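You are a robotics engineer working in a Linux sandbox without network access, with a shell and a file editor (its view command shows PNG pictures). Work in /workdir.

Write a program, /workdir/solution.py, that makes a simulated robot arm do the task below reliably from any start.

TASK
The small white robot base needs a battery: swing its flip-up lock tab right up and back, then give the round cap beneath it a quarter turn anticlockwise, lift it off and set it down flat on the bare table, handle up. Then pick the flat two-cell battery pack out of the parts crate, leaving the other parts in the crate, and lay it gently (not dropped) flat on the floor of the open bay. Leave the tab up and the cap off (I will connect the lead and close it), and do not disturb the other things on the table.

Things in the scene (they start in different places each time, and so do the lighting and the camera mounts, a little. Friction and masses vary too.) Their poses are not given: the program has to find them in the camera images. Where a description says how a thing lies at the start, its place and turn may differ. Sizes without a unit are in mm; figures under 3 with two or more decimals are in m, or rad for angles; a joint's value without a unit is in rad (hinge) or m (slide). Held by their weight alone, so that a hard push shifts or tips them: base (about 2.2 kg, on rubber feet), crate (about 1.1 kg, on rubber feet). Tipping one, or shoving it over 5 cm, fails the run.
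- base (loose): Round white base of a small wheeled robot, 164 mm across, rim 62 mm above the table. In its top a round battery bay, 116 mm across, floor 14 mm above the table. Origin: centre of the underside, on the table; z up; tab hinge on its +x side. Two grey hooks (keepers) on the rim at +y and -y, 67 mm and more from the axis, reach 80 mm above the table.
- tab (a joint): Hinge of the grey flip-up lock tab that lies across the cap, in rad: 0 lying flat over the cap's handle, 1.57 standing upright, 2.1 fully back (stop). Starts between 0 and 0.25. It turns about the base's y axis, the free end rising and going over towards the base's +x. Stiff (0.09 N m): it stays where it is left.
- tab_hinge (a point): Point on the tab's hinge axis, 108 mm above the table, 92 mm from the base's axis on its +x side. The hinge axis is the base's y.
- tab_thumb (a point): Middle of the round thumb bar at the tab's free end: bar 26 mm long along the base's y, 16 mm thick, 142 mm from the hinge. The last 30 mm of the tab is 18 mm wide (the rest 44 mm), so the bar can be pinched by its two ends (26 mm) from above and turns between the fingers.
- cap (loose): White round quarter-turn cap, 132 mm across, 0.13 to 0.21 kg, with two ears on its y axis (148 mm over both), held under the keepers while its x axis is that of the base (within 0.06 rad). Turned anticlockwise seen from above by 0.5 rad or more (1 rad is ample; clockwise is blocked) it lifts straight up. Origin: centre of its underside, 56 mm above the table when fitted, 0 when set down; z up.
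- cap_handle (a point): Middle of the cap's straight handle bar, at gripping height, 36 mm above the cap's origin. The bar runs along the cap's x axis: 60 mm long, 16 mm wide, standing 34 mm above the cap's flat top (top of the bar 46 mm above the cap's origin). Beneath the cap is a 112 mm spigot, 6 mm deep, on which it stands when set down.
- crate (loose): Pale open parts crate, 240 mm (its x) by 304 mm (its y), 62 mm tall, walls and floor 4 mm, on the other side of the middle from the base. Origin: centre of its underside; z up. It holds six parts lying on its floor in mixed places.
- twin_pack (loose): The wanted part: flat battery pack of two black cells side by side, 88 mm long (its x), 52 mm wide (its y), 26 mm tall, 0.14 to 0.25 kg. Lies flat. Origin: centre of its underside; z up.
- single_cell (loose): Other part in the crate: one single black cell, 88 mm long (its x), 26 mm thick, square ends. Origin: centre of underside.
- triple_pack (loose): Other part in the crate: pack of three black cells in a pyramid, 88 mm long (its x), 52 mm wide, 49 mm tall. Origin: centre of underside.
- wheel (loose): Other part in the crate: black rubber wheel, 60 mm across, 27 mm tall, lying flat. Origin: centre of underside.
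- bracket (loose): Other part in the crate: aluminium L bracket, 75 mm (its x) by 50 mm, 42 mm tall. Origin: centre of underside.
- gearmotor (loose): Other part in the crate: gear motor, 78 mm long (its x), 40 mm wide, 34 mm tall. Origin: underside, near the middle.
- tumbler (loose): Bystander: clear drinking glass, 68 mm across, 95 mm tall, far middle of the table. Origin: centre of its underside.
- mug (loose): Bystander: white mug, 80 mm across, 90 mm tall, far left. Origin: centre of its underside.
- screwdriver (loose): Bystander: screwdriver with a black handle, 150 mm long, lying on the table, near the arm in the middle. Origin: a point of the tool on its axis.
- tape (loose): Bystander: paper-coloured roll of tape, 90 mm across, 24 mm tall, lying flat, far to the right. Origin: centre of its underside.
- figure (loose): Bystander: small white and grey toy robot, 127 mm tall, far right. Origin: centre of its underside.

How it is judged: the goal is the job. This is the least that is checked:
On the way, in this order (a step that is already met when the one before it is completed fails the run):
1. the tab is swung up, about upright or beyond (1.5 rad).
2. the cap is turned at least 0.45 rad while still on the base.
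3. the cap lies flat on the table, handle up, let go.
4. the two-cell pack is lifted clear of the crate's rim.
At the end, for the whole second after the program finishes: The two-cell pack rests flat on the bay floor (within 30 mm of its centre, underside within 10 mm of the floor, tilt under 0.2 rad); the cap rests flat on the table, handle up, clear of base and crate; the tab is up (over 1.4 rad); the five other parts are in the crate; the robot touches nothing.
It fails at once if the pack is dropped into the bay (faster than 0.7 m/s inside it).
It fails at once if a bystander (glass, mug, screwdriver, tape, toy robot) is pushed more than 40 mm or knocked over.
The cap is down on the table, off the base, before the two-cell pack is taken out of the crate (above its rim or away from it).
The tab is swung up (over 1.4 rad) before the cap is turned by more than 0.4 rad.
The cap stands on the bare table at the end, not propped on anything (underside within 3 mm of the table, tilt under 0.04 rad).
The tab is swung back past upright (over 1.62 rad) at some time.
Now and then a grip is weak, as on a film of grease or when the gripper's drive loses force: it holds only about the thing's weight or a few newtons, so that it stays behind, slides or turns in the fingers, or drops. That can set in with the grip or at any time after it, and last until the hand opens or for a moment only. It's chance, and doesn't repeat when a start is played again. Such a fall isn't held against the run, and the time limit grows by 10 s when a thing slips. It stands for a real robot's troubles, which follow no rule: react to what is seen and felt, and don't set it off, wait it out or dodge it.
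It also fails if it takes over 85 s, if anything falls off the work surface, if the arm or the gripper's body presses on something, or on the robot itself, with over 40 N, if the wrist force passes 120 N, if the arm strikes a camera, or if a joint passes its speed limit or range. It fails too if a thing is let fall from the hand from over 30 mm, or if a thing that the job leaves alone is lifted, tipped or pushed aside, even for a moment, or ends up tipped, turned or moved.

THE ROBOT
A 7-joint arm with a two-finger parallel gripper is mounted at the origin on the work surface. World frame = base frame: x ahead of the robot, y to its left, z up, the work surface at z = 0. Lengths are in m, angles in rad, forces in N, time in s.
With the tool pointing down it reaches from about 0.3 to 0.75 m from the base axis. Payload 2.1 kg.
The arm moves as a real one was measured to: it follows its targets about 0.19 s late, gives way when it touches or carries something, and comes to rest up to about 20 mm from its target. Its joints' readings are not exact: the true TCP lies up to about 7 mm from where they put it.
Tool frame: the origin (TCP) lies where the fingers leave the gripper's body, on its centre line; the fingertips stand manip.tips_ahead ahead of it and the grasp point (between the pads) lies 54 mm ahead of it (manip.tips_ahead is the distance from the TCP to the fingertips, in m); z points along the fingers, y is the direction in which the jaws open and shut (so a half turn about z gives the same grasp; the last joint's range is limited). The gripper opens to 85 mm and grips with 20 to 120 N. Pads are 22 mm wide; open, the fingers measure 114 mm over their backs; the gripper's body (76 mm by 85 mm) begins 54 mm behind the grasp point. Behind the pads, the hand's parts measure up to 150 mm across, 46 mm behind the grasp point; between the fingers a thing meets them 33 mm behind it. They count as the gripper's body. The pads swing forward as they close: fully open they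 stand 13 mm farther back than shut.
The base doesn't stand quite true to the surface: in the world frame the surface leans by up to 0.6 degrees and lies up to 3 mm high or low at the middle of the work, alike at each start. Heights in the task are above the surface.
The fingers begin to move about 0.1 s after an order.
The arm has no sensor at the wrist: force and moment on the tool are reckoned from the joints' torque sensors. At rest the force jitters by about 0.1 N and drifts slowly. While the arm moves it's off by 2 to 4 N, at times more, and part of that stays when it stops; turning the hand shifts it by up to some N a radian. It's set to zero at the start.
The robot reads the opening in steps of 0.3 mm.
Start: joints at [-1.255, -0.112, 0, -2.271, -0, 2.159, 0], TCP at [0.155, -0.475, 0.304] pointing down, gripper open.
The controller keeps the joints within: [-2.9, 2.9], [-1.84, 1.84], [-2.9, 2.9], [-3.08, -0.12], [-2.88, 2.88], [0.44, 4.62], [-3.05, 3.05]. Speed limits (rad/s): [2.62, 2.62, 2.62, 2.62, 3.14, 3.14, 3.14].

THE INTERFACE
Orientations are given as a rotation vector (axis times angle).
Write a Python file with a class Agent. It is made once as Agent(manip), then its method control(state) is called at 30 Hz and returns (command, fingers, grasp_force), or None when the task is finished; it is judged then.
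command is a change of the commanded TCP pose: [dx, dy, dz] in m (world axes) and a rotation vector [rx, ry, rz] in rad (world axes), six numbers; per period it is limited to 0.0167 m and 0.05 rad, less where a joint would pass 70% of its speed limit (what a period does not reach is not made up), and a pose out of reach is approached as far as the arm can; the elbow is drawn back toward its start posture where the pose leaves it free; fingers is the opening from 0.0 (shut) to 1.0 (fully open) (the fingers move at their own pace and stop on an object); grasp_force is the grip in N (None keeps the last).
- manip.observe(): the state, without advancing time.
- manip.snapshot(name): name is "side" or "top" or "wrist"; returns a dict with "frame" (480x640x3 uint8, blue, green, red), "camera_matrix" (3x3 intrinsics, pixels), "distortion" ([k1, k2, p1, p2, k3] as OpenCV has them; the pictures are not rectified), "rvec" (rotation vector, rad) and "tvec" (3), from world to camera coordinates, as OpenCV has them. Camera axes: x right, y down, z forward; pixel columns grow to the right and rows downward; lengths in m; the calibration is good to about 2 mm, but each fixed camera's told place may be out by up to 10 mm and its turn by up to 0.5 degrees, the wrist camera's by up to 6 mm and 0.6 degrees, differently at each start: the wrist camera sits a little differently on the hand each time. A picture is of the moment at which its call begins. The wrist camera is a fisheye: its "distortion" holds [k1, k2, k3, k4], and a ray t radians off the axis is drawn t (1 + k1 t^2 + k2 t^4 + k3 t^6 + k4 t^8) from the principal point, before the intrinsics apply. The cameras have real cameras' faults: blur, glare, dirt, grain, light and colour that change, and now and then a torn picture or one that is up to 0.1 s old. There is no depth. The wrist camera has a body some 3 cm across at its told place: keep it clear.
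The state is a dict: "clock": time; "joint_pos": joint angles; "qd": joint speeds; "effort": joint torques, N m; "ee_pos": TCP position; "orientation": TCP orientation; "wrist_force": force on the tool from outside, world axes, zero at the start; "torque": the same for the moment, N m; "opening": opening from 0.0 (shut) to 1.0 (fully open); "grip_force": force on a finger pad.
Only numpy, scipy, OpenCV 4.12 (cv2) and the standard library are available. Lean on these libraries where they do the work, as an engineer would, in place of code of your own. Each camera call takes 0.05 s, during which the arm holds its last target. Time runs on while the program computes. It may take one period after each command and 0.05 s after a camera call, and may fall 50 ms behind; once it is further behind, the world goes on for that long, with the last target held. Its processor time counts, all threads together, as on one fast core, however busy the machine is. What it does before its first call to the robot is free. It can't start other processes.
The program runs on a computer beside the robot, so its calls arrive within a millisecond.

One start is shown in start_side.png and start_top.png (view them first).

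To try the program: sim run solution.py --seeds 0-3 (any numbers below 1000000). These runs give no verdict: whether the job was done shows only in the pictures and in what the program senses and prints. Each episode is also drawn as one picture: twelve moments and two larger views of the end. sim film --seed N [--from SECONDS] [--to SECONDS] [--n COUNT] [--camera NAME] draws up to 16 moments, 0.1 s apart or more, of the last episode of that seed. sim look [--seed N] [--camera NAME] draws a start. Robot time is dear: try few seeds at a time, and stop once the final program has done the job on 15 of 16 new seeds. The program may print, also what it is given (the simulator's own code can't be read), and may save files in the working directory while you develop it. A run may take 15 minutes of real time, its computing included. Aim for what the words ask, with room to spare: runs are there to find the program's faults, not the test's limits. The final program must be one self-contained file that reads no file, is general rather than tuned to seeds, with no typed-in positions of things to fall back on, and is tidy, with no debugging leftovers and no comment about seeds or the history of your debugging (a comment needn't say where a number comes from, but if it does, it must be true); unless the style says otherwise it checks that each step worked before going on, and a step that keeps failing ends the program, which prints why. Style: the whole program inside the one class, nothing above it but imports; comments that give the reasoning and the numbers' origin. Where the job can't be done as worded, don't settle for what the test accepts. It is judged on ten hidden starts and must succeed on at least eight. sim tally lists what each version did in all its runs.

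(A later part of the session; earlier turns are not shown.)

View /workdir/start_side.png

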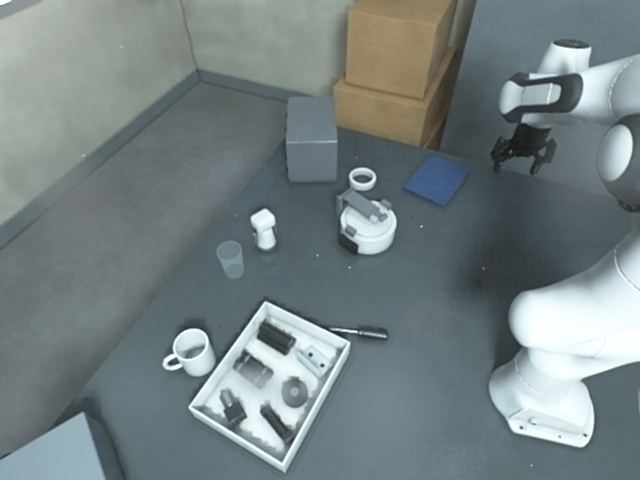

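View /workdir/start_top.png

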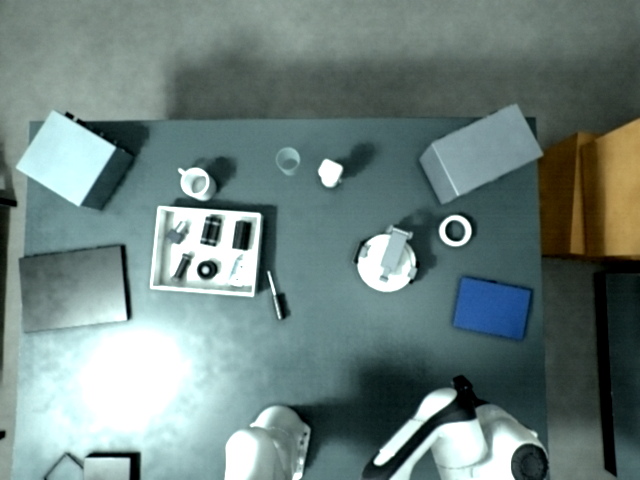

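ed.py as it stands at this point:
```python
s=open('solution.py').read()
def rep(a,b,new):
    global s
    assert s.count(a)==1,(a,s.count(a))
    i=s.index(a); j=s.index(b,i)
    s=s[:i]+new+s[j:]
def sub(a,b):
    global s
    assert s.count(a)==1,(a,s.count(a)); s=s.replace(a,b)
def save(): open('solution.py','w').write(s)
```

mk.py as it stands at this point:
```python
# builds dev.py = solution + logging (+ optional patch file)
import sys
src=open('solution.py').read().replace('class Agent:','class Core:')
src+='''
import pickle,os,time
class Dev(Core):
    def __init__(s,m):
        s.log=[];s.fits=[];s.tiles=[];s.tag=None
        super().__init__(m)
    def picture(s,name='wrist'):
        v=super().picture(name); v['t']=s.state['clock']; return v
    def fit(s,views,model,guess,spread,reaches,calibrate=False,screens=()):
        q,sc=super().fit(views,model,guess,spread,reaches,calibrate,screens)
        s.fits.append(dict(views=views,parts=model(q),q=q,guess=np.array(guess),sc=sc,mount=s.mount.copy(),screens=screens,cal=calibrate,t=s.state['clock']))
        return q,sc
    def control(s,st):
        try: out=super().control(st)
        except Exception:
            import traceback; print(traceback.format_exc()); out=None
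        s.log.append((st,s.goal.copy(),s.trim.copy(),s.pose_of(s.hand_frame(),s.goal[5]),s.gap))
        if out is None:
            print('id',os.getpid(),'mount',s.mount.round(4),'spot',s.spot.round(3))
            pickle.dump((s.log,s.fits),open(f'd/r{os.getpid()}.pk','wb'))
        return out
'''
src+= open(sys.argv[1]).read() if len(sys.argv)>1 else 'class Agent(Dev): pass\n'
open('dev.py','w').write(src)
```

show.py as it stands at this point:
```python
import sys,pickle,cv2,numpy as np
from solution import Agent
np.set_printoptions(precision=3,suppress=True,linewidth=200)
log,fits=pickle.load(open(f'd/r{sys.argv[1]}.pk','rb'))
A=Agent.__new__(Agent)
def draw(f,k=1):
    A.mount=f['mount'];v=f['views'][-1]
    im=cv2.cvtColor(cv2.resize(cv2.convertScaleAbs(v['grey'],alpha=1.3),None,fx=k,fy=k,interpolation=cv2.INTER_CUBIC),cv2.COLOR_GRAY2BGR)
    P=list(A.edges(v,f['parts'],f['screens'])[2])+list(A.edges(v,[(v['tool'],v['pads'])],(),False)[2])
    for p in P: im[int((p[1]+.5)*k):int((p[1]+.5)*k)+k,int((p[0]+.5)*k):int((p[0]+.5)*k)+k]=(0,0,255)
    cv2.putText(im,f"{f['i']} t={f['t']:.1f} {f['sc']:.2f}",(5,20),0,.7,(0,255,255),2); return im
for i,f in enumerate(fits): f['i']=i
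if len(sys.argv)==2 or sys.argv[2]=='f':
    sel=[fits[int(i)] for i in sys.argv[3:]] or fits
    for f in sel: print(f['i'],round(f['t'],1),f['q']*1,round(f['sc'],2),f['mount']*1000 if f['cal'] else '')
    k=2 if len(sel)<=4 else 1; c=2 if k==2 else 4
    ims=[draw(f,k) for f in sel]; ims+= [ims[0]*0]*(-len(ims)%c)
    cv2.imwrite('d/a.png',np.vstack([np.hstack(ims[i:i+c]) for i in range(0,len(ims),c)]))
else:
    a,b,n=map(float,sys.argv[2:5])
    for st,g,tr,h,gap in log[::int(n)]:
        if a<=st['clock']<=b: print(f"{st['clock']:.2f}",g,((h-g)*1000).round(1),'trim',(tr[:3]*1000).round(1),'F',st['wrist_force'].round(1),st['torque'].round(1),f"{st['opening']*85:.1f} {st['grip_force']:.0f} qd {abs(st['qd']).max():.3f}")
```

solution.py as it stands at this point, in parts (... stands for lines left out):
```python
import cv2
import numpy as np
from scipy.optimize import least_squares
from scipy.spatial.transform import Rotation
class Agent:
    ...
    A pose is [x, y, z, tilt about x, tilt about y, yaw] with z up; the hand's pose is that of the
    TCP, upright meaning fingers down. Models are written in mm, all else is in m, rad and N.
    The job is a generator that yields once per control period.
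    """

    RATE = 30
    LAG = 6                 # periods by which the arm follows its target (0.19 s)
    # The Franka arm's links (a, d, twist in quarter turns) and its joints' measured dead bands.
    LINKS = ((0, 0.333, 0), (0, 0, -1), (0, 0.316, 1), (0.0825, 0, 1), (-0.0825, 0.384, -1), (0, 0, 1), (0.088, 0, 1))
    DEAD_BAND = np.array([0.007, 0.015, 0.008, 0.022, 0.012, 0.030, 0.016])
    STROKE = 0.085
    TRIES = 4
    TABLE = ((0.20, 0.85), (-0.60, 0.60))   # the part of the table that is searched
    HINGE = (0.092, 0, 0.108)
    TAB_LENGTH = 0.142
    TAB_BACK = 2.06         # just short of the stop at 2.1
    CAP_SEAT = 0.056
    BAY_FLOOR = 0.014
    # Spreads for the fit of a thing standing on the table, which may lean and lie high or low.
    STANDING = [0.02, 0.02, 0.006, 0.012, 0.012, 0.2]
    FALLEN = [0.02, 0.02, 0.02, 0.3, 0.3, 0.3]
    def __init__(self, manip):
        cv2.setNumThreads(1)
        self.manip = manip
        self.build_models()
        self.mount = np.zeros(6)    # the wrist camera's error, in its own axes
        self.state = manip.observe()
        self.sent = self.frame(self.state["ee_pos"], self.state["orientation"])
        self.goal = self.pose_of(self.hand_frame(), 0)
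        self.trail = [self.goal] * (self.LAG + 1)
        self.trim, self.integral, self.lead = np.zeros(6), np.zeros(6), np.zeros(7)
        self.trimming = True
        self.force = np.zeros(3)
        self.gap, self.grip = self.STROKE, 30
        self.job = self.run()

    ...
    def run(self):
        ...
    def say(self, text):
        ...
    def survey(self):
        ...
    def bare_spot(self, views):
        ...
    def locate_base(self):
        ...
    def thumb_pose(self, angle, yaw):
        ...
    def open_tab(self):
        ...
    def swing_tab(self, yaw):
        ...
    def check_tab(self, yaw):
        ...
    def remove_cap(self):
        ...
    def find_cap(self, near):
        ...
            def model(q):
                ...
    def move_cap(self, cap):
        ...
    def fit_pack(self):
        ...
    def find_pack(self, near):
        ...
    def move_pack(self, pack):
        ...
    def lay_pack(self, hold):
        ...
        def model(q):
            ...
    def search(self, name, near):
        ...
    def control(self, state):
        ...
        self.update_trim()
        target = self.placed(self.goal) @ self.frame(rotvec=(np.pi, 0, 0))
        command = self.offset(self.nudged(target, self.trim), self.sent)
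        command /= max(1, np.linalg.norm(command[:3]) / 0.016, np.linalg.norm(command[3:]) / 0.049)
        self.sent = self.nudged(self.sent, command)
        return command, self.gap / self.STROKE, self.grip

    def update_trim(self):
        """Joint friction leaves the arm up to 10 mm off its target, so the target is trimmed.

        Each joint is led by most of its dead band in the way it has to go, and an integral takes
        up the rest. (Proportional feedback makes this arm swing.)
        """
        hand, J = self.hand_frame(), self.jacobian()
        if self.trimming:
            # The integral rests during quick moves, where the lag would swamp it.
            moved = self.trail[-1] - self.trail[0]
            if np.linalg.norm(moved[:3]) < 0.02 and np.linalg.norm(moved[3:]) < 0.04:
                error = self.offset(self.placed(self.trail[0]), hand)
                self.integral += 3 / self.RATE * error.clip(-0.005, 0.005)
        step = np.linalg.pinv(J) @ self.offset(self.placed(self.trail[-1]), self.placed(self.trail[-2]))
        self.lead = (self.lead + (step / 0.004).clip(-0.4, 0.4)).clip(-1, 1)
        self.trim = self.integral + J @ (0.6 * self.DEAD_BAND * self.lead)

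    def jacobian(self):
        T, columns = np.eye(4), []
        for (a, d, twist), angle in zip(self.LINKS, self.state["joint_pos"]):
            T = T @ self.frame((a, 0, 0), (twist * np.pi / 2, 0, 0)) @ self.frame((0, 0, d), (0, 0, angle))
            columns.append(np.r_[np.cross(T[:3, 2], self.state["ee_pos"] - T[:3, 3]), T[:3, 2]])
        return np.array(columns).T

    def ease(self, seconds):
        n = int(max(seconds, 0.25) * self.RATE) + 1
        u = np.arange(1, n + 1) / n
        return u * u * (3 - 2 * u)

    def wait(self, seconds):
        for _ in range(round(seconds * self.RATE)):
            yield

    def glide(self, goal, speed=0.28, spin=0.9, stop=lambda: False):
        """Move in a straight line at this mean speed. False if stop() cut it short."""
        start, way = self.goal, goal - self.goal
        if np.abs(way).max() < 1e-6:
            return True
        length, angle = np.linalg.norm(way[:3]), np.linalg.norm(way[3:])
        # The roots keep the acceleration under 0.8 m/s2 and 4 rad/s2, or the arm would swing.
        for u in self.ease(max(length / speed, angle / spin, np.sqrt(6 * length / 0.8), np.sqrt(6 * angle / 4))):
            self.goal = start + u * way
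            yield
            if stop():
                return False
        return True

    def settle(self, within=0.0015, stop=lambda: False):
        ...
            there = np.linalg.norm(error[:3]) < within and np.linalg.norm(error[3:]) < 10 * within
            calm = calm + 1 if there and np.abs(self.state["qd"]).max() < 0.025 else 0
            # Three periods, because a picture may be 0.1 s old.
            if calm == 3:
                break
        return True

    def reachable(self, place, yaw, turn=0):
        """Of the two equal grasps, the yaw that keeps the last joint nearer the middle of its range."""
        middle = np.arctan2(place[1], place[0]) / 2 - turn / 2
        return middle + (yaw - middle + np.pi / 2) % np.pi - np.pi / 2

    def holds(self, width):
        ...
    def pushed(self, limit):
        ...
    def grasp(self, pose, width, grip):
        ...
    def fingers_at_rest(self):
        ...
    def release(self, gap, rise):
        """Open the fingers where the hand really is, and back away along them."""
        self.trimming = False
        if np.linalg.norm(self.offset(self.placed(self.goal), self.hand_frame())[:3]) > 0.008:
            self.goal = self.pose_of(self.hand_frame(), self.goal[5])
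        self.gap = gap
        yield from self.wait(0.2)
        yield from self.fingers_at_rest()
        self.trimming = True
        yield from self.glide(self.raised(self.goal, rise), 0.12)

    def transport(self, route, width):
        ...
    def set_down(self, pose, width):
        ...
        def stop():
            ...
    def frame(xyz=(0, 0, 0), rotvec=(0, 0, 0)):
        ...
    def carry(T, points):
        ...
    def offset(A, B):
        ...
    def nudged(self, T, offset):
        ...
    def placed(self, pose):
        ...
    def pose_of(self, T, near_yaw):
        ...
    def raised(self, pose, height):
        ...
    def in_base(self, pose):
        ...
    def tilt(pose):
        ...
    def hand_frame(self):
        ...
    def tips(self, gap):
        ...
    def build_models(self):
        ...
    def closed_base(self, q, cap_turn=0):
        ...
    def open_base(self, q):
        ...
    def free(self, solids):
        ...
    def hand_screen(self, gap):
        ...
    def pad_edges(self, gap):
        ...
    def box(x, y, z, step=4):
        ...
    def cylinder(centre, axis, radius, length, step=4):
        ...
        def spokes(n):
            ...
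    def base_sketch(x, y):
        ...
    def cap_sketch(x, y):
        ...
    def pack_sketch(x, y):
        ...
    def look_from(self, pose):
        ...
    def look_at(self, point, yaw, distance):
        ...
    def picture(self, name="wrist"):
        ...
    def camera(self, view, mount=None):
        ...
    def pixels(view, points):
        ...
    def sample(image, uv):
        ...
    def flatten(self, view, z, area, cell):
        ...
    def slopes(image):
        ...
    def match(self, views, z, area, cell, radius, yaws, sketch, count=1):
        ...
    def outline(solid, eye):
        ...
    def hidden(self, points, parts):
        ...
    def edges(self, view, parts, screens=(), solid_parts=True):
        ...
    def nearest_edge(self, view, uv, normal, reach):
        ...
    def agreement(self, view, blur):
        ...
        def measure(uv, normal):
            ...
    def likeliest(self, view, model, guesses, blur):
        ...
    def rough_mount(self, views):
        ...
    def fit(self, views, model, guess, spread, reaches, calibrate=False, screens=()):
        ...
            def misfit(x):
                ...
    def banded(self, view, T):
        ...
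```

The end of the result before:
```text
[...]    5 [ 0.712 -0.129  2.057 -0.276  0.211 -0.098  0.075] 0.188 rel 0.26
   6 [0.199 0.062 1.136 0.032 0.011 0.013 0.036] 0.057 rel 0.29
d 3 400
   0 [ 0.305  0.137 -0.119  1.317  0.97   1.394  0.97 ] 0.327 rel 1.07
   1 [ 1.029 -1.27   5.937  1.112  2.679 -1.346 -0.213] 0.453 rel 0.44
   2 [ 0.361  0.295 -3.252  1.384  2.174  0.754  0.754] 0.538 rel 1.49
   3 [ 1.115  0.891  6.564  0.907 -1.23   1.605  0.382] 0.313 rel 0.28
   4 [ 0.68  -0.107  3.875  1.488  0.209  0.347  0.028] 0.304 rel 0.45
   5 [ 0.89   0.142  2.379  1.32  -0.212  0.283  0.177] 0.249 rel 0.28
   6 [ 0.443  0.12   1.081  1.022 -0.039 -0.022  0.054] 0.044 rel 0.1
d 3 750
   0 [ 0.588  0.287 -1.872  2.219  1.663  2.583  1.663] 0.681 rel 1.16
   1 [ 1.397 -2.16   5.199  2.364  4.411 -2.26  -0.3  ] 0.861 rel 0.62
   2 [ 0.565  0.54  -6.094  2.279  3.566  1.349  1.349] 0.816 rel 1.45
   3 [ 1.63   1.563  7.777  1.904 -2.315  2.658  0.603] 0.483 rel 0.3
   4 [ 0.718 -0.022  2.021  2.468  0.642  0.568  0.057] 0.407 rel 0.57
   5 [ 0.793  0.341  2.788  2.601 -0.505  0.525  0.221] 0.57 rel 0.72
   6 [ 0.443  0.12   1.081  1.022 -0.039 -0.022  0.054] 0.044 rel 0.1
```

```bash
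cd /workdir; python3 - <<'E'
from ed import *
rep("    LAG = 6 ","    STROKE","    DELAY = 3               # periods before the arm answers a command\n")
rep("    # The Franka arm's links","    STROKE" if False else "    DEAD_BAND",'''    # The Franka arm's links: a, d, and twist in quarter turns.
    LINKS = ((0, 0.333, 0), (0, 0, -1), (0, 0.316, 1), (0.0825, 0, 1), (-0.0825, 0.384, -1), (0, 0, 1), (0.088, 0, 1))
    # The arm acts as springs and dampers at the joints and at the tool. These are the usual gains of
    # a Franka impedance controller; they agree with logged moves, to which the rest was fitted.
    STIFFNESS = ([40, 30, 50, 25, 35, 25, 10], [400, 400, 400, 15, 15, 15])
    DAMPING = ([4, 6, 5, 5, 3, 2, 1], [37, 37, 37, 2, 2, 2])
    INERTIA = ([0.6, 1.0, 0.4, 0.4, 0, 0, 0.05], [3, 3, 3, 0, 0, 0])
''')
sub("    DEAD_BAND = np.array([0.007, 0.015, 0.008, 0.022, 0.012, 0.030, 0.016])\n","    FRICTION = np.array([0.4, 1.03, 0.4, 1.11, 0.68, 0.89, 0.44])\n")
sub("(self.LAG + 1)","(self.DELAY + 2)")
sub("        self.trimming = True\n        self.force","        self.velocity, self.acceleration = np.zeros(6), np.zeros(6)\n        self.trimming = True\n        self.force")
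rep("    def update_trim","    def jacobian",'''    def update_trim(self):
        """Lead the target by what the planned motion costs in friction, damping and inertia.

        An integral takes up the rest. (Proportional feedback makes this arm swing.)
        """
        if self.trimming:
            # The integral rests during quick moves, where the model's error would swamp it.
            moved = self.trail[-1] - self.trail[0]
            if np.linalg.norm(moved[:3]) < 0.016 and np.linalg.norm(moved[3:]) < 0.04:
                error = self.offset(self.placed(self.trail[0]), self.hand_frame())
                self.integral += 3 / self.RATE * error.clip(-0.005, 0.005)
        J = self.jacobian()
        speed, acceleration = (np.linalg.pinv(J) @ np.c_[self.velocity, self.acceleration]).T
        K, D, M = (np.diag(joints) + J.T @ np.diag(tool) @ J for joints, tool in (self.STIFFNESS, self.DAMPING, self.INERTIA))
        # Friction keeps its last direction at rest. A little under is safer than over: to take
        # back an overshoot the integral has to cross the whole dead band.
        self.lead = (self.lead + (speed / 0.03).clip(-0.7, 0.7)).clip(-1, 1)
        torque = self.FF * self.FRICTION * self.lead + D @ speed + M @ acceleration
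        self.trim = self.integral + J @ np.linalg.solve(K, torque)

''')
sub("    STROKE = 0.085\n","    STROKE = 0.085\n    FF = 0.85\n")
rep("    def ease(self","    def wait",'''    def follow(self, path, seconds, stop):
        """Run along path(0 to 1) with a smooth start and end. False if stop() cut it short."""
        u = np.linspace(0, 1, int(max(seconds, 0.3) * self.RATE) + 2)
        poses = [path(s) for s in u - np.sin(2 * np.pi * u) / (2 * np.pi)]
        frames = [self.placed(pose) for pose in poses + poses[-1:]]
        velocities = self.RATE * np.array([self.offset(b, a) for a, b in zip(frames, frames[1:])])
        finished = True
        for self.goal, before, after in zip(poses[1:], velocities, velocities[1:]):
            self.velocity, self.acceleration = (before + after) / 2, (after - before) * self.RATE
            yield
            if stop():
                finished = False
                break
        self.velocity, self.acceleration = np.zeros(6), np.zeros(6)
        return finished

''')
rep("    def glide(self","    def reachable",'''    def glide(self, goal, speed=0.22, spin=0.7, stop=lambda: False):
        """Move in a straight line; speed and spin are the means, half of the peaks."""
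        start, way = self.goal, goal - self.goal
        length, angle = np.linalg.norm(way[:3]), np.linalg.norm(way[3:])
        if length + angle < 1e-6:
            return True
        # The roots keep the acceleration under 0.9 m/s2 and 4 rad/s2, or the arm would swing.
        seconds = max(length / speed, angle / spin, np.sqrt(7 * length), np.sqrt(1.6 * angle))
        return (yield from self.follow(lambda u: start + u * way, seconds, stop))

    def settle(self, within=0.0015, stop=lambda: False):
        """Wait until the fingertips are at rest on their goal, for 1.5 s at most."""
        calm = 0
        for _ in range(round(1.5 * self.RATE)):
            yield
            if stop():
                return False
            tips = self.frame((0, 0, -0.065))
            error = self.offset(self.placed(self.goal) @ tips, self.hand_frame() @ tips)
            twist = self.jacobian() @ self.state["qd"]
            there = np.linalg.norm(error[:3]) < within and np.linalg.norm(error[3:]) < 12 * within
            calm = calm + 1 if there and np.linalg.norm(twist * (1, 1, 1, 0.2, 0.2, 0.2)) < 0.008 else 0
            # Three periods, because a picture may be 0.1 s old.
            if calm == 3:
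                break
        return True

''')
save()
E
cat > p_tune.py <<'E'
class Agent(Dev):
    def run(s):
        s.spot=np.zeros(2)
        yield from s.glide(np.array([.5,-.2,.25,0,0,0]))
        for s.FF,p in ((.85,[.56,-.32]),(.85,[.42,.1]),(1.,[.6,.3])):
            yield from s.glide(np.r_[p,.31,0,0,.3]+(-.04,.05,0,0,0,0))
            yield from s.wait(.6)
            s.say(f'{s.FF}')
            yield from s.glide(np.r_[p,.25,0,0,0])
            yield from s.wait(1.)
            yield from s.glide(np.r_[p,.19,0,0,0],.06)
            yield from s.wait(.8)
            yield from s.glide(np.r_[p,.27,0,0,0],.1)
E
python3 mk.py p_tune.py; sim run dev.py --seeds 3 | tee out; id=$(grep -o 'id [0-9]*' out | cut -c4-); python3 show.py $id 2 50 5 | cut -d F -f1
```

```text
seed 3: ran (22.77 s)
  peaks (forces smoothed over 0.04 s; joint_speed as a share of its limit): {'wrist_N': 1.36, 'joint_speed': 0.34}
  printed:
      3.3 s  0.85
     10.4 s  0.85
     17.0 s  1.0
    id 5522 mount [0. 0. 0. 0. 0. 0.] spot [0. 0.]
seed 3 drawn, picture: /workdir/pics/film_41_3.png
1 run
2.00 [ 0.503 -0.209  0.258  0.     0.     0.041] [ -2.4  15.8  -6.8   1.6 -11.5 -42.4] trim [ 0.6 -6.  -2. ] 
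2.17 [ 0.508 -0.227  0.273  0.     0.     0.116] [ -6.9  23.7 -22.2   4.1  -7.1 -87.3] trim [-0.3 -7.9 -2.1] 
2.33 [ 0.513 -0.247  0.29   0.     0.     0.201] [ -13.    21.7  -28.7    5.    -2.9 -115.3] trim [-0.6 -8.  -2.1] 
2.50 [ 0.518 -0.263  0.304  0.     0.     0.271] [ -13.4   17.8  -24.3    4.1   -3.6 -106.7] trim [-1.  -8.1 -2.1] 
2.67 [ 0.52 -0.27  0.31  0.    0.    0.3 ] [-10.    7.9 -13.2   3.9  -5.3 -63.1] trim [-1.3 -8.2 -2.2] 
2.83 [ 0.52 -0.27  0.31  0.    0.    0.3 ] [ -6.3  -3.2  -4.4   4.8  -6.2 -23.1] trim [ 1. -7.  0.] 
3.00 [ 0.52 -0.27  0.31  0.    0.    0.3 ] [ -3.7  -5.5  -3.4   6.9  -4.  -12.6] trim [ 3.2 -4.6  1.7] 
3.17 [ 0.52 -0.27  0.31  0.    0.    0.3 ] [-0.6 -2.8 -3.   6.6 -0.8 -4.5] trim [ 4.2 -2.6  3.3] 
3.33 [ 0.521 -0.271  0.309  0.     0.     0.295] [ 0.9  1.  -0.5  4.9  0.6  8.1] trim [ 5.1 -2.8  5. ] 
3.50 [ 0.528 -0.28   0.299  0.     0.     0.243] [-5.1  9.7 11.1  2.5 -0.2 61.2] trim [10.1 -5.2  7.9] 
3.67 [ 0.539 -0.294  0.282  0.     0.     0.159] [-13.9  17.5  27.7  -1.2  -5.  108.6] trim [10.3 -4.6  7.9] 
3.83 [ 0.55  -0.308  0.264  0.     0.     0.072] [-17.8  20.2  34.6  -4.   -9.4 123.2] trim [10.8 -3.5  7.8] 
4.00 [ 0.558 -0.318  0.252  0.     0.     0.012] [-14.5  16.7  27.3  -2.8  -8.6 102.1] trim [11.5 -2.   7.6] 
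4.17 [ 0.56 -0.32  0.25  0.    0.    0.  ] [-4.9  7.6 11.2  0.  -5.4 49.9] trim [12.2 -2.4  6.3] 
4.33 [ 0.56 -0.32  0.25  0.    0.    0.  ] [ 2.1  2.3  1.5  1.5 -2.1 24. ] trim [12.  -4.1  4.4] 
4.50 [ 0.56 -0.32  0.25  0.    0.    0.  ] [ 4.8  0.1  0.4 -0.8 -2.8 17.2] trim [10.  -4.5  4.2] 
4.67 [ 0.56 -0.32  0.25  0.    0.    0.  ] [ 4.6 -1.3  0.9 -3.3 -2.9 14.2] trim [ 7.6 -4.1  3.8] 
4.83 [ 0.56 -0.32  0.25  0.    0.    0.  ] [ 3.9 -2.5  0.9 -4.8 -2.  12. ] trim [ 5.5 -3.1  3.4] 
5.00 [ 0.56 -0.32  0.25  0.    0.    0.  ] [ 3.5 -3.1  0.8 -6.  -1.2 10.1] trim [ 3.7 -1.6  3. ] 
5.17 [ 0.56  -0.32   0.249  0.     0.     0.   ] [ 3.5 -3.   1.5 -6.9 -0.6  8.5] trim [1.3 0.3 1.5] 
5.33 [ 0.56  -0.32   0.242  0.     0.     0.   ] [ 3.  -2.4  7.5 -6.6  1.8  7. ] trim [-7.   5.8 -8.8] 
5.50 [ 0.56 -0.32  0.23  0.    0.    0.  ] [-3.4  1.7  9.8  3.1 20.7  5.8] trim [-7.5  6.5 -8.5] 
5.67 [ 0.56  -0.32   0.216  0.     0.     0.   ] [-8.9  5.  10.3  8.2 30.5  4.5] trim [-5.2  4.6 -5.8] 
5.83 [ 0.56  -0.32   0.202  0.     0.     0.   ] [-8.9  4.8 12.1  7.  28.9  2.3] trim [-2.9  2.3 -3.4] 
6.00 [ 0.56  -0.32   0.193  0.     0.     0.   ] [-7.3  2.9 10.4  5.1 26.   0.5] trim [-0.6  0.5 -2.1] 
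6.17 [ 0.56 -0.32  0.19  0.    0.    0.  ] [-6.   1.3  2.8  3.6 23.9 -0.6] trim [ 1.8 -0.3 -1.4] 
6.33 [ 0.56 -0.32  0.19  0.    0.    0.  ] [-5.   0.9 -3.2  2.5 22.6 -0.7] trim [ 4.2 -0.7 -0.3] 
6.50 [ 0.56 -0.32  0.19  0.    0.    0.  ] [-3.9  1.3 -3.3  0.7 20.6 -0.1] trim [ 6.4 -1.3  1.5] 
6.67 [ 0.56 -0.32  0.19  0.    0.    0.  ] [-1.9  1.2 -1.4 -2.  17.1  0.6] trim [ 7.8 -2.   2.6] 
6.83 [ 0.56 -0.32  0.19  0.    0.    0.  ] [-0.3  0.4  0.6 -4.6 13.3  0.8] trim [ 8.2 -2.3  2.7] 
7.00 [ 0.56  -0.32   0.191  0.     0.     0.   ] [ 0.1 -0.3 -0.1 -5.7 11.8  0.2] trim [ 7.8 -2.1  5.3] 
7.17 [ 0.56  -0.32   0.205  0.     0.     0.   ] [  0.8  -0.8 -13.   -5.2   9.2  -1.9] trim [12.4 -4.4 20.7] 
7.33 [ 0.56  -0.32   0.228  0.     0.     0.   ] [  8.5  -4.9 -22.8 -13.6 -11.4  -4.9] trim [12.7 -3.8 21.2] 
7.50 [ 0.56  -0.32   0.251  0.     0.     0.   ] [ 13.3  -7.5 -21.4 -16.3 -21.   -8.3] trim [12.6 -3.1 21.3] 
7.67 [ 0.56  -0.32   0.267  0.     0.     0.   ] [ 13.8  -7.2 -10.8 -16.  -23.8 -10.2] trim [12.4 -2.5 21.5] 
7.83 [ 0.559 -0.318  0.27   0.     0.     0.001] [ 13.8  -7.6   7.3 -15.8 -26.3 -12.1] trim [ 8.7  2.2 15. ] 
8.00 [ 0.553 -0.302  0.272  0.     0.     0.012] [ 19.3 -21.7  12.9 -14.1 -26.3 -21.5] trim [8.5 7.4 7.5] 
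8.17 [ 0.541 -0.27   0.274  0.     0.     0.032] [ 28.2 -40.3   1.5  -2.5  -8.5 -27.5] trim [8.  6.7 7.4] 
8.33 [ 0.524 -0.225  0.278  0.     0.     0.06 ] [ 39.2 -57.6  -6.9   3.4   1.7 -27.7] trim [7.7 6.7 7.3] 
8.50 [ 0.504 -0.173  0.283  0.     0.     0.094] [ 48.4 -69.3  -7.    6.1   4.4 -32.6] trim [7.3 6.7 7.1] 
8.67 [ 0.481 -0.115  0.287  0.     0.     0.131] [ 53.3 -74.2  -4.5   5.1   7.4 -35.2] trim [7.  7.5 6.8] 
8.83 [ 0.459 -0.055  0.293  0.     0.     0.169] [ 54.1 -72.4  -2.8   9.7   8.8 -38.3] trim [6.5 7.9 6.4] 
9.00 [0.436 0.003 0.297 0.    0.    0.206] [ 51.1 -66.5  -2.   14.2   9.8 -39.7] trim [5.4 7.5 5.9] 
9.17 [0.416 0.055 0.302 0.    0.    0.24 ] [ 45.6 -58.5  -1.6  11.6   5.6 -36.7] trim [-1.6  7.3  2.9] 
9.33 [0.399 0.1   0.306 0.    0.    0.268] [ 35.7 -47.5  -3.5   9.4   6.8 -30.7] trim [-2.9  6.   2.2] 
9.50 [0.387 0.132 0.308 0.    0.    0.288] [ 24.1 -34.2  -4.4   4.2  11.1 -22. ] trim [-3.1  4.8  2. ] 
9.67 [0.381 0.148 0.31  0.    0.    0.299] [ 13.9 -17.6  -2.7  -0.8   7.6 -10.7] trim [-3.2  3.9  1.9] 
9.83 [0.38 0.15 0.31 0.   0.   0.3 ] [ 5.1  0.1 -0.7 -3.7  3.9  1.6] trim [-5.3  1.6  2.3] 
10.00 [0.38 0.15 0.31 0.   0.   0.3 ] [ 1.4  4.8 -0.8 -3.7  3.6  3.9] trim [-6.5 -0.8  2.6] 
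10.17 [0.38 0.15 0.31 0.   0.   0.3 ] [ 0.3  1.9 -1.1  3.4  6.6 -2.4] trim [-6.9 -2.3  3.1] 
10.33 [0.38 0.15 0.31 0.   0.   0.3 ] [-0.2 -0.4 -0.7 11.6  8.2 -7.7] trim [-6.9 -2.3  3.6] 
10.50 [0.384 0.145 0.304 0.    0.    0.269] [-5.   4.5  6.2 13.5  7.6 25.9] trim [ 1.  -4.3  0.2] 
10.67 [0.394 0.132 0.289 0.    0.    0.194] [-13.2  11.9  19.9   6.9   2.   78. ] trim [ 2.4 -6.8 -0.2] 
10.83 [0.406 0.118 0.271 0.    0.    0.106] [-17.8  14.2  28.5   2.9 -10.8 107.4] trim [ 2.6 -8.1  0. ] 
11.00 [0.416 0.105 0.256 0.    0.    0.031] [-17.1  10.8  26.4   3.6 -13.3  97.9] trim [ 2.  -8.3  0. ] 
11.17 [0.42 0.1  0.25 0.   0.   0.  ] [-10.5   1.1  14.4   4.8  -9.   50.2] trim [ 1.4 -8.2  0.1] 
11.33 [0.42 0.1  0.25 0.   0.   0.  ] [-4.8 -7.2  1.   5.7 -1.4  5. ] trim [ 3.3 -5.7 -1.3] 
11.50 [0.42 0.1  0.25 0.   0.   0.  ] [-3.9 -8.3 -3.7  2.7  2.4 -8.8] trim [ 5.3 -3.1 -0.1] 
11.67 [0.42 0.1  0.25 0.   0.   0.  ] [ -3.   -7.1  -2.6  -0.6  -1.  -11.2] trim [ 7.1 -0.6  1.5] 
11.83 [0.42 0.1  0.25 0.   0.   0.  ] [-1.2 -3.7 -0.  -1.5 -7.2 -8.9] trim [8.1 1.7 2. ] 
12.00 [0.42 0.1  0.25 0.   0.   0.  ] [  0.   -0.9   1.5  -0.6 -10.7  -6.1] trim [8.4 2.6 1.5] 
12.17 [0.42 0.1  0.25 0.   0.   0.  ] [ 0.7  0.4  1.2  0.4 -9.8 -3.6] trim [8.1 2.6 0.7] 
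12.33 [0.42  0.1   0.246 0.    0.    0.   ] [ 0.8  0.5  4.2  0.7 -6.9 -1.9] trim [7.6 2.6 0.4] 
12.50 [0.42  0.1   0.235 0.    0.    0.   ] [ 0.5  0.3 12.7 -0.1 -2.  -0.1] trim [7.1 3.1 0.4] 
12.67 [0.42  0.1   0.221 0.    0.    0.   ] [ 0.8  0.8 21.  -1.5  4.1  2.1] trim [ 6.6  3.6 -1.1] 
12.83 [0.42  0.1   0.207 0.    0.    0.   ] [ 3.1  2.1 23.5 -1.2  3.1  3.6] trim [ 5.   3.6 -3.6] 
13.00 [0.42  0.1   0.196 0.    0.    0.   ] [ 3.   2.4 17.4 -1.   3.4  4.2] trim [ 2.9  2.9 -5.7] 
13.17 [0.42 0.1  0.19 0.   0.   0.  ] [ 1.2  2.   6.3 -0.9  5.5  4. ] trim [ 1.5  2.1 -5.7] 
13.33 [0.42 0.1  0.19 0.   0.   0.  ] [-0.4  1.2 -3.5 -0.6  7.7  3. ] trim [ 1.2  1.4 -4. ] 
13.50 [0.42 0.1  0.19 0.   0.   0.  ] [-0.5  0.5 -5.  -0.2  7.7  1.7] trim [ 1.4  1.  -1.5] 
13.67 [0.42 0.1  0.19 0.   0.   0.  ] [-0.2  0.2 -5.   0.1  6.8  0.6] trim [1.5 0.9 1. ] 
13.83 [0.42 0.1  0.19 0.   0.   0.  ] [-0.   0.  -4.7  0.   6.   0. ] trim [1.6 0.8 3.4] 
14.00 [0.42 0.1  0.19 0.   0.   0.  ] [ 0.5  0.1 -3.   0.3  2.1 -0.2] trim [1.5 0.8 5.2] 
14.17 [0.42  0.1   0.198 0.    0.    0.   ] [ 1.3  0.3 -8.9  1.  -3.5 -0.1] trim [ 3.7  1.5 16.2] 
14.33 [0.42  0.1   0.218 0.    0.    0.   ] [  3.8   1.  -21.1   3.5 -16.7   0.2] trim [ 7.4  2.9 20.6] 
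14.50 [0.42  0.1   0.242 0.    0.    0.   ] [  8.7   2.1 -23.    4.4 -26.9   0.4] trim [ 7.   2.9 20.8] 
14.67 [0.42  0.1   0.262 0.    0.    0.   ] [ 10.1   2.5 -16.3   3.7 -30.8   0.5] trim [ 6.4  2.7 21.1] 
14.83 [0.42 0.1  0.27 0.   0.   0.  ] [  9.2   2.2  -0.6   3.5 -35.1   0.4] trim [ 4.4  1.8 19.8] 
15.00 [0.425 0.109 0.271 0.    0.    0.01 ] [  2.4  -6.9  12.1   4.  -39.5 -10.4] trim [-0.3  5.4 10.2] 
15.17 [0.438 0.132 0.275 0.    0.    0.038] [-13.2 -25.3   8.2   2.9 -32.9 -27.2] trim [-1.4  5.   8.4] 
15.33 [0.456 0.165 0.28  0.    0.    0.078] [-29.9 -43.    1.4   2.3 -29.3 -46.5] trim [-1.6  5.   8.4] 
15.50 [0.478 0.204 0.287 0.    0.    0.125] [-39.  -53.1   0.8   4.3 -34.5 -58.7] trim [-1.9  5.2  8.2] 
15.67 [0.502 0.246 0.293 0.    0.    0.175] [-43.5 -55.8   2.2  10.5 -34.4 -64. ] trim [-2.   4.2  8. ] 
15.83 [0.524 0.285 0.3   0.    0.    0.222] [-43.9 -54.2   2.7   9.  -32.6 -57.2] trim [-2.3  4.1  7.8] 
16.00 [0.542 0.318 0.305 0.    0.    0.262] [-40.3 -47.4   2.7   6.  -29.8 -45.8] trim [-2.6  4.1  7.6] 
16.17 [0.555 0.341 0.309 0.    0.    0.29 ] [-32.8 -34.8   2.8   5.1 -25.6 -30.3] trim [-3.   4.   7.4] 
16.33 [0.56 0.35 0.31 0.   0.   0.3 ] [-21.3 -16.    3.4   4.6 -21.4  -9.8] trim [-2.2  4.8  6.2] 
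16.50 [0.56 0.35 0.31 0.   0.   0.3 ] [-11.    0.1   2.8   5.1 -17.    5.3] trim [0.1 5.4 4.2] 
16.67 [0.56 0.35 0.31 0.   0.   0.3 ] [ -5.5   4.4   0.2   3.8 -12.3   6.1] trim [2.6 3.7 3.5] 
16.83 [0.56 0.35 0.31 0.   0.   0.3 ] [ -1.6   2.7  -1.   -0.7 -10.4   0.7] trim [4.1 1.9 3.8] 
17.00 [0.561 0.349 0.309 0.    0.    0.295] [  0.2   1.1   0.8  -4.8 -10.2   0.9] trim [5.6 0.8 3.4] 
17.17 [0.568 0.34  0.299 0.    0.    0.243] [ -5.1   7.6  11.5  -7.9 -11.6  48.9] trim [ 8.3 -6.4 -5.4] 
17.33 [0.579 0.326 0.282 0.    0.    0.159] [ -9.8  10.4  20.7 -19.5  -5.2  94.9] trim [ 7.9 -6.3 -5.4] 
17.50 [0.59  0.312 0.264 0.    0.    0.072] [ -9.2   9.3  20.6 -24.3   2.1 104.8] trim [ 7.5 -6.5 -5.4] 
17.67 [0.598 0.302 0.252 0.    0.    0.012] [ -5.3   5.1  12.5 -24.9   5.1  80.6] trim [ 7.1 -6.8 -5.3] 
17.83 [0.6  0.3  0.25 0.   0.   0.  ] [  2.4  -5.   -1.  -25.9   7.3  24.7] trim [ 5.9 -6.  -4.3] 
18.00 [0.6  0.3  0.25 0.   0.   0.  ] [  6.   -9.6  -7.5 -25.6   8.5  -4.4] trim [ 3.2 -3.6 -1.8] 
18.17 [0.6  0.3  0.25 0.   0.   0.  ] [  5.9  -8.   -7.2 -22.6   6.5 -11.9] trim [ 0.8 -1.1  0.7] 
18.33 [0.6  0.3  0.25 0.   0.   0.  ] [  5.   -5.1  -6.4 -20.4   4.4 -11.7] trim [-1.7  1.4  3.2] 
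18.50 [0.6  0.3  0.25 0.   0.   0.  ] [  3.7  -1.7  -3.8 -17.9   1.2  -9.6] trim [-3.8  2.9  5.5] 
18.67 [0.6  0.3  0.25 0.   0.   0.  ] [  2.7   1.1  -0.5 -14.7  -2.5  -7.2] trim [-5.2  2.9  6.4] 
18.83 [0.6   0.3   0.249 0.    0.    0.   ] [  1.4   1.8   2.  -12.4  -3.   -6.9] trim [-6.2  2.   6. ] 
19.00 [0.6   0.3   0.242 0.    0.    0.   ] [ -0.2   1.4   8.9 -11.3  -0.6  -8.1] trim [-6.4  1.3  5.3] 
19.17 [0.6  0.3  0.23 0.   0.   0.  ] [-1.6  1.  16.8 -9.3 -0.6 -8.9] trim [-6.   0.6  4.3] 
19.33 [0.6   0.3   0.216 0.    0.    0.   ] [-4.1  0.  22.4 -7.2 -1.9 -9.2] trim [-4.6  0.2  2.3] 
19.50 [0.6   0.3   0.202 0.    0.    0.   ] [-6.1 -0.7 22.9 -5.4 -2.7 -9.5] trim [-2.4  0.3 -0.1] 
19.67 [0.6   0.3   0.193 0.    0.    0.   ] [ -5.8  -0.4  16.   -4.4  -1.7 -10. ] trim [-0.1  0.3 -2.4] 
19.83 [0.6  0.3  0.19 0.   0.   0.  ] [ -4.2  -0.2   3.6  -3.8   0.1 -11.8] trim [ 2.   0.3 -3.1] 
20.00 [0.6  0.3  0.19 0.   0.   0.  ] [ -3.1  -1.   -5.1  -3.7   2.  -13.9] trim [ 3.6  0.5 -1.3] 
20.17 [0.6  0.3  0.19 0.   0.   0.  ] [ -2.4  -1.5  -5.6  -2.3   1.8 -13.3] trim [5.  1.2 1.2] 
20.33 [0.6  0.3  0.19 0.   0.   0.  ] [ -1.   -1.1  -3.9   0.2  -1.2 -11.3] trim [5.8 1.9 3.5] 
20.50 [0.6  0.3  0.19 0.   0.   0.  ] [ 0.7 -0.2 -1.7  2.9 -5.5 -9. ] trim [5.9 2.1 4.7] 
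20.67 [0.6   0.3   0.191 0.    0.    0.   ] [ 1.8  0.4 -1.7  4.5 -8.4 -6.8] trim [4.7 1.8 8.3] 
20.83 [0.6   0.3   0.205 0.    0.    0.   ] [  2.9   0.9 -14.1   5.9 -11.3  -4.7] trim [ 8.1  3.8 24.9] 
21.00 [0.6   0.3   0.228 0.    0.    0.   ] [  7.7   3.2 -21.4   9.6 -19.1  -3.1] trim [ 7.9  3.9 25.5] 
21.17 [0.6   0.3   0.251 0.    0.    0.   ] [ 10.8   4.6 -16.1  12.1 -25.2  -2.3] trim [ 7.2  4.  25.7] 
21.33 [0.6   0.3   0.267 0.    0.    0.   ] [ 10.3   4.4  -4.8  13.6 -26.7  -1.9] trim [ 6.7  4.  25.8] 
Traceback (most recent call last):
  File "<stdin>", line 3, in <module>
  File "/workdir/ed.py", line 4, in rep
    assert s.count(a)==1,(a,s.count(a))
           ^^^^^^^^^^^^^
AssertionError: ("    # The Franka arm's links", 0)
```

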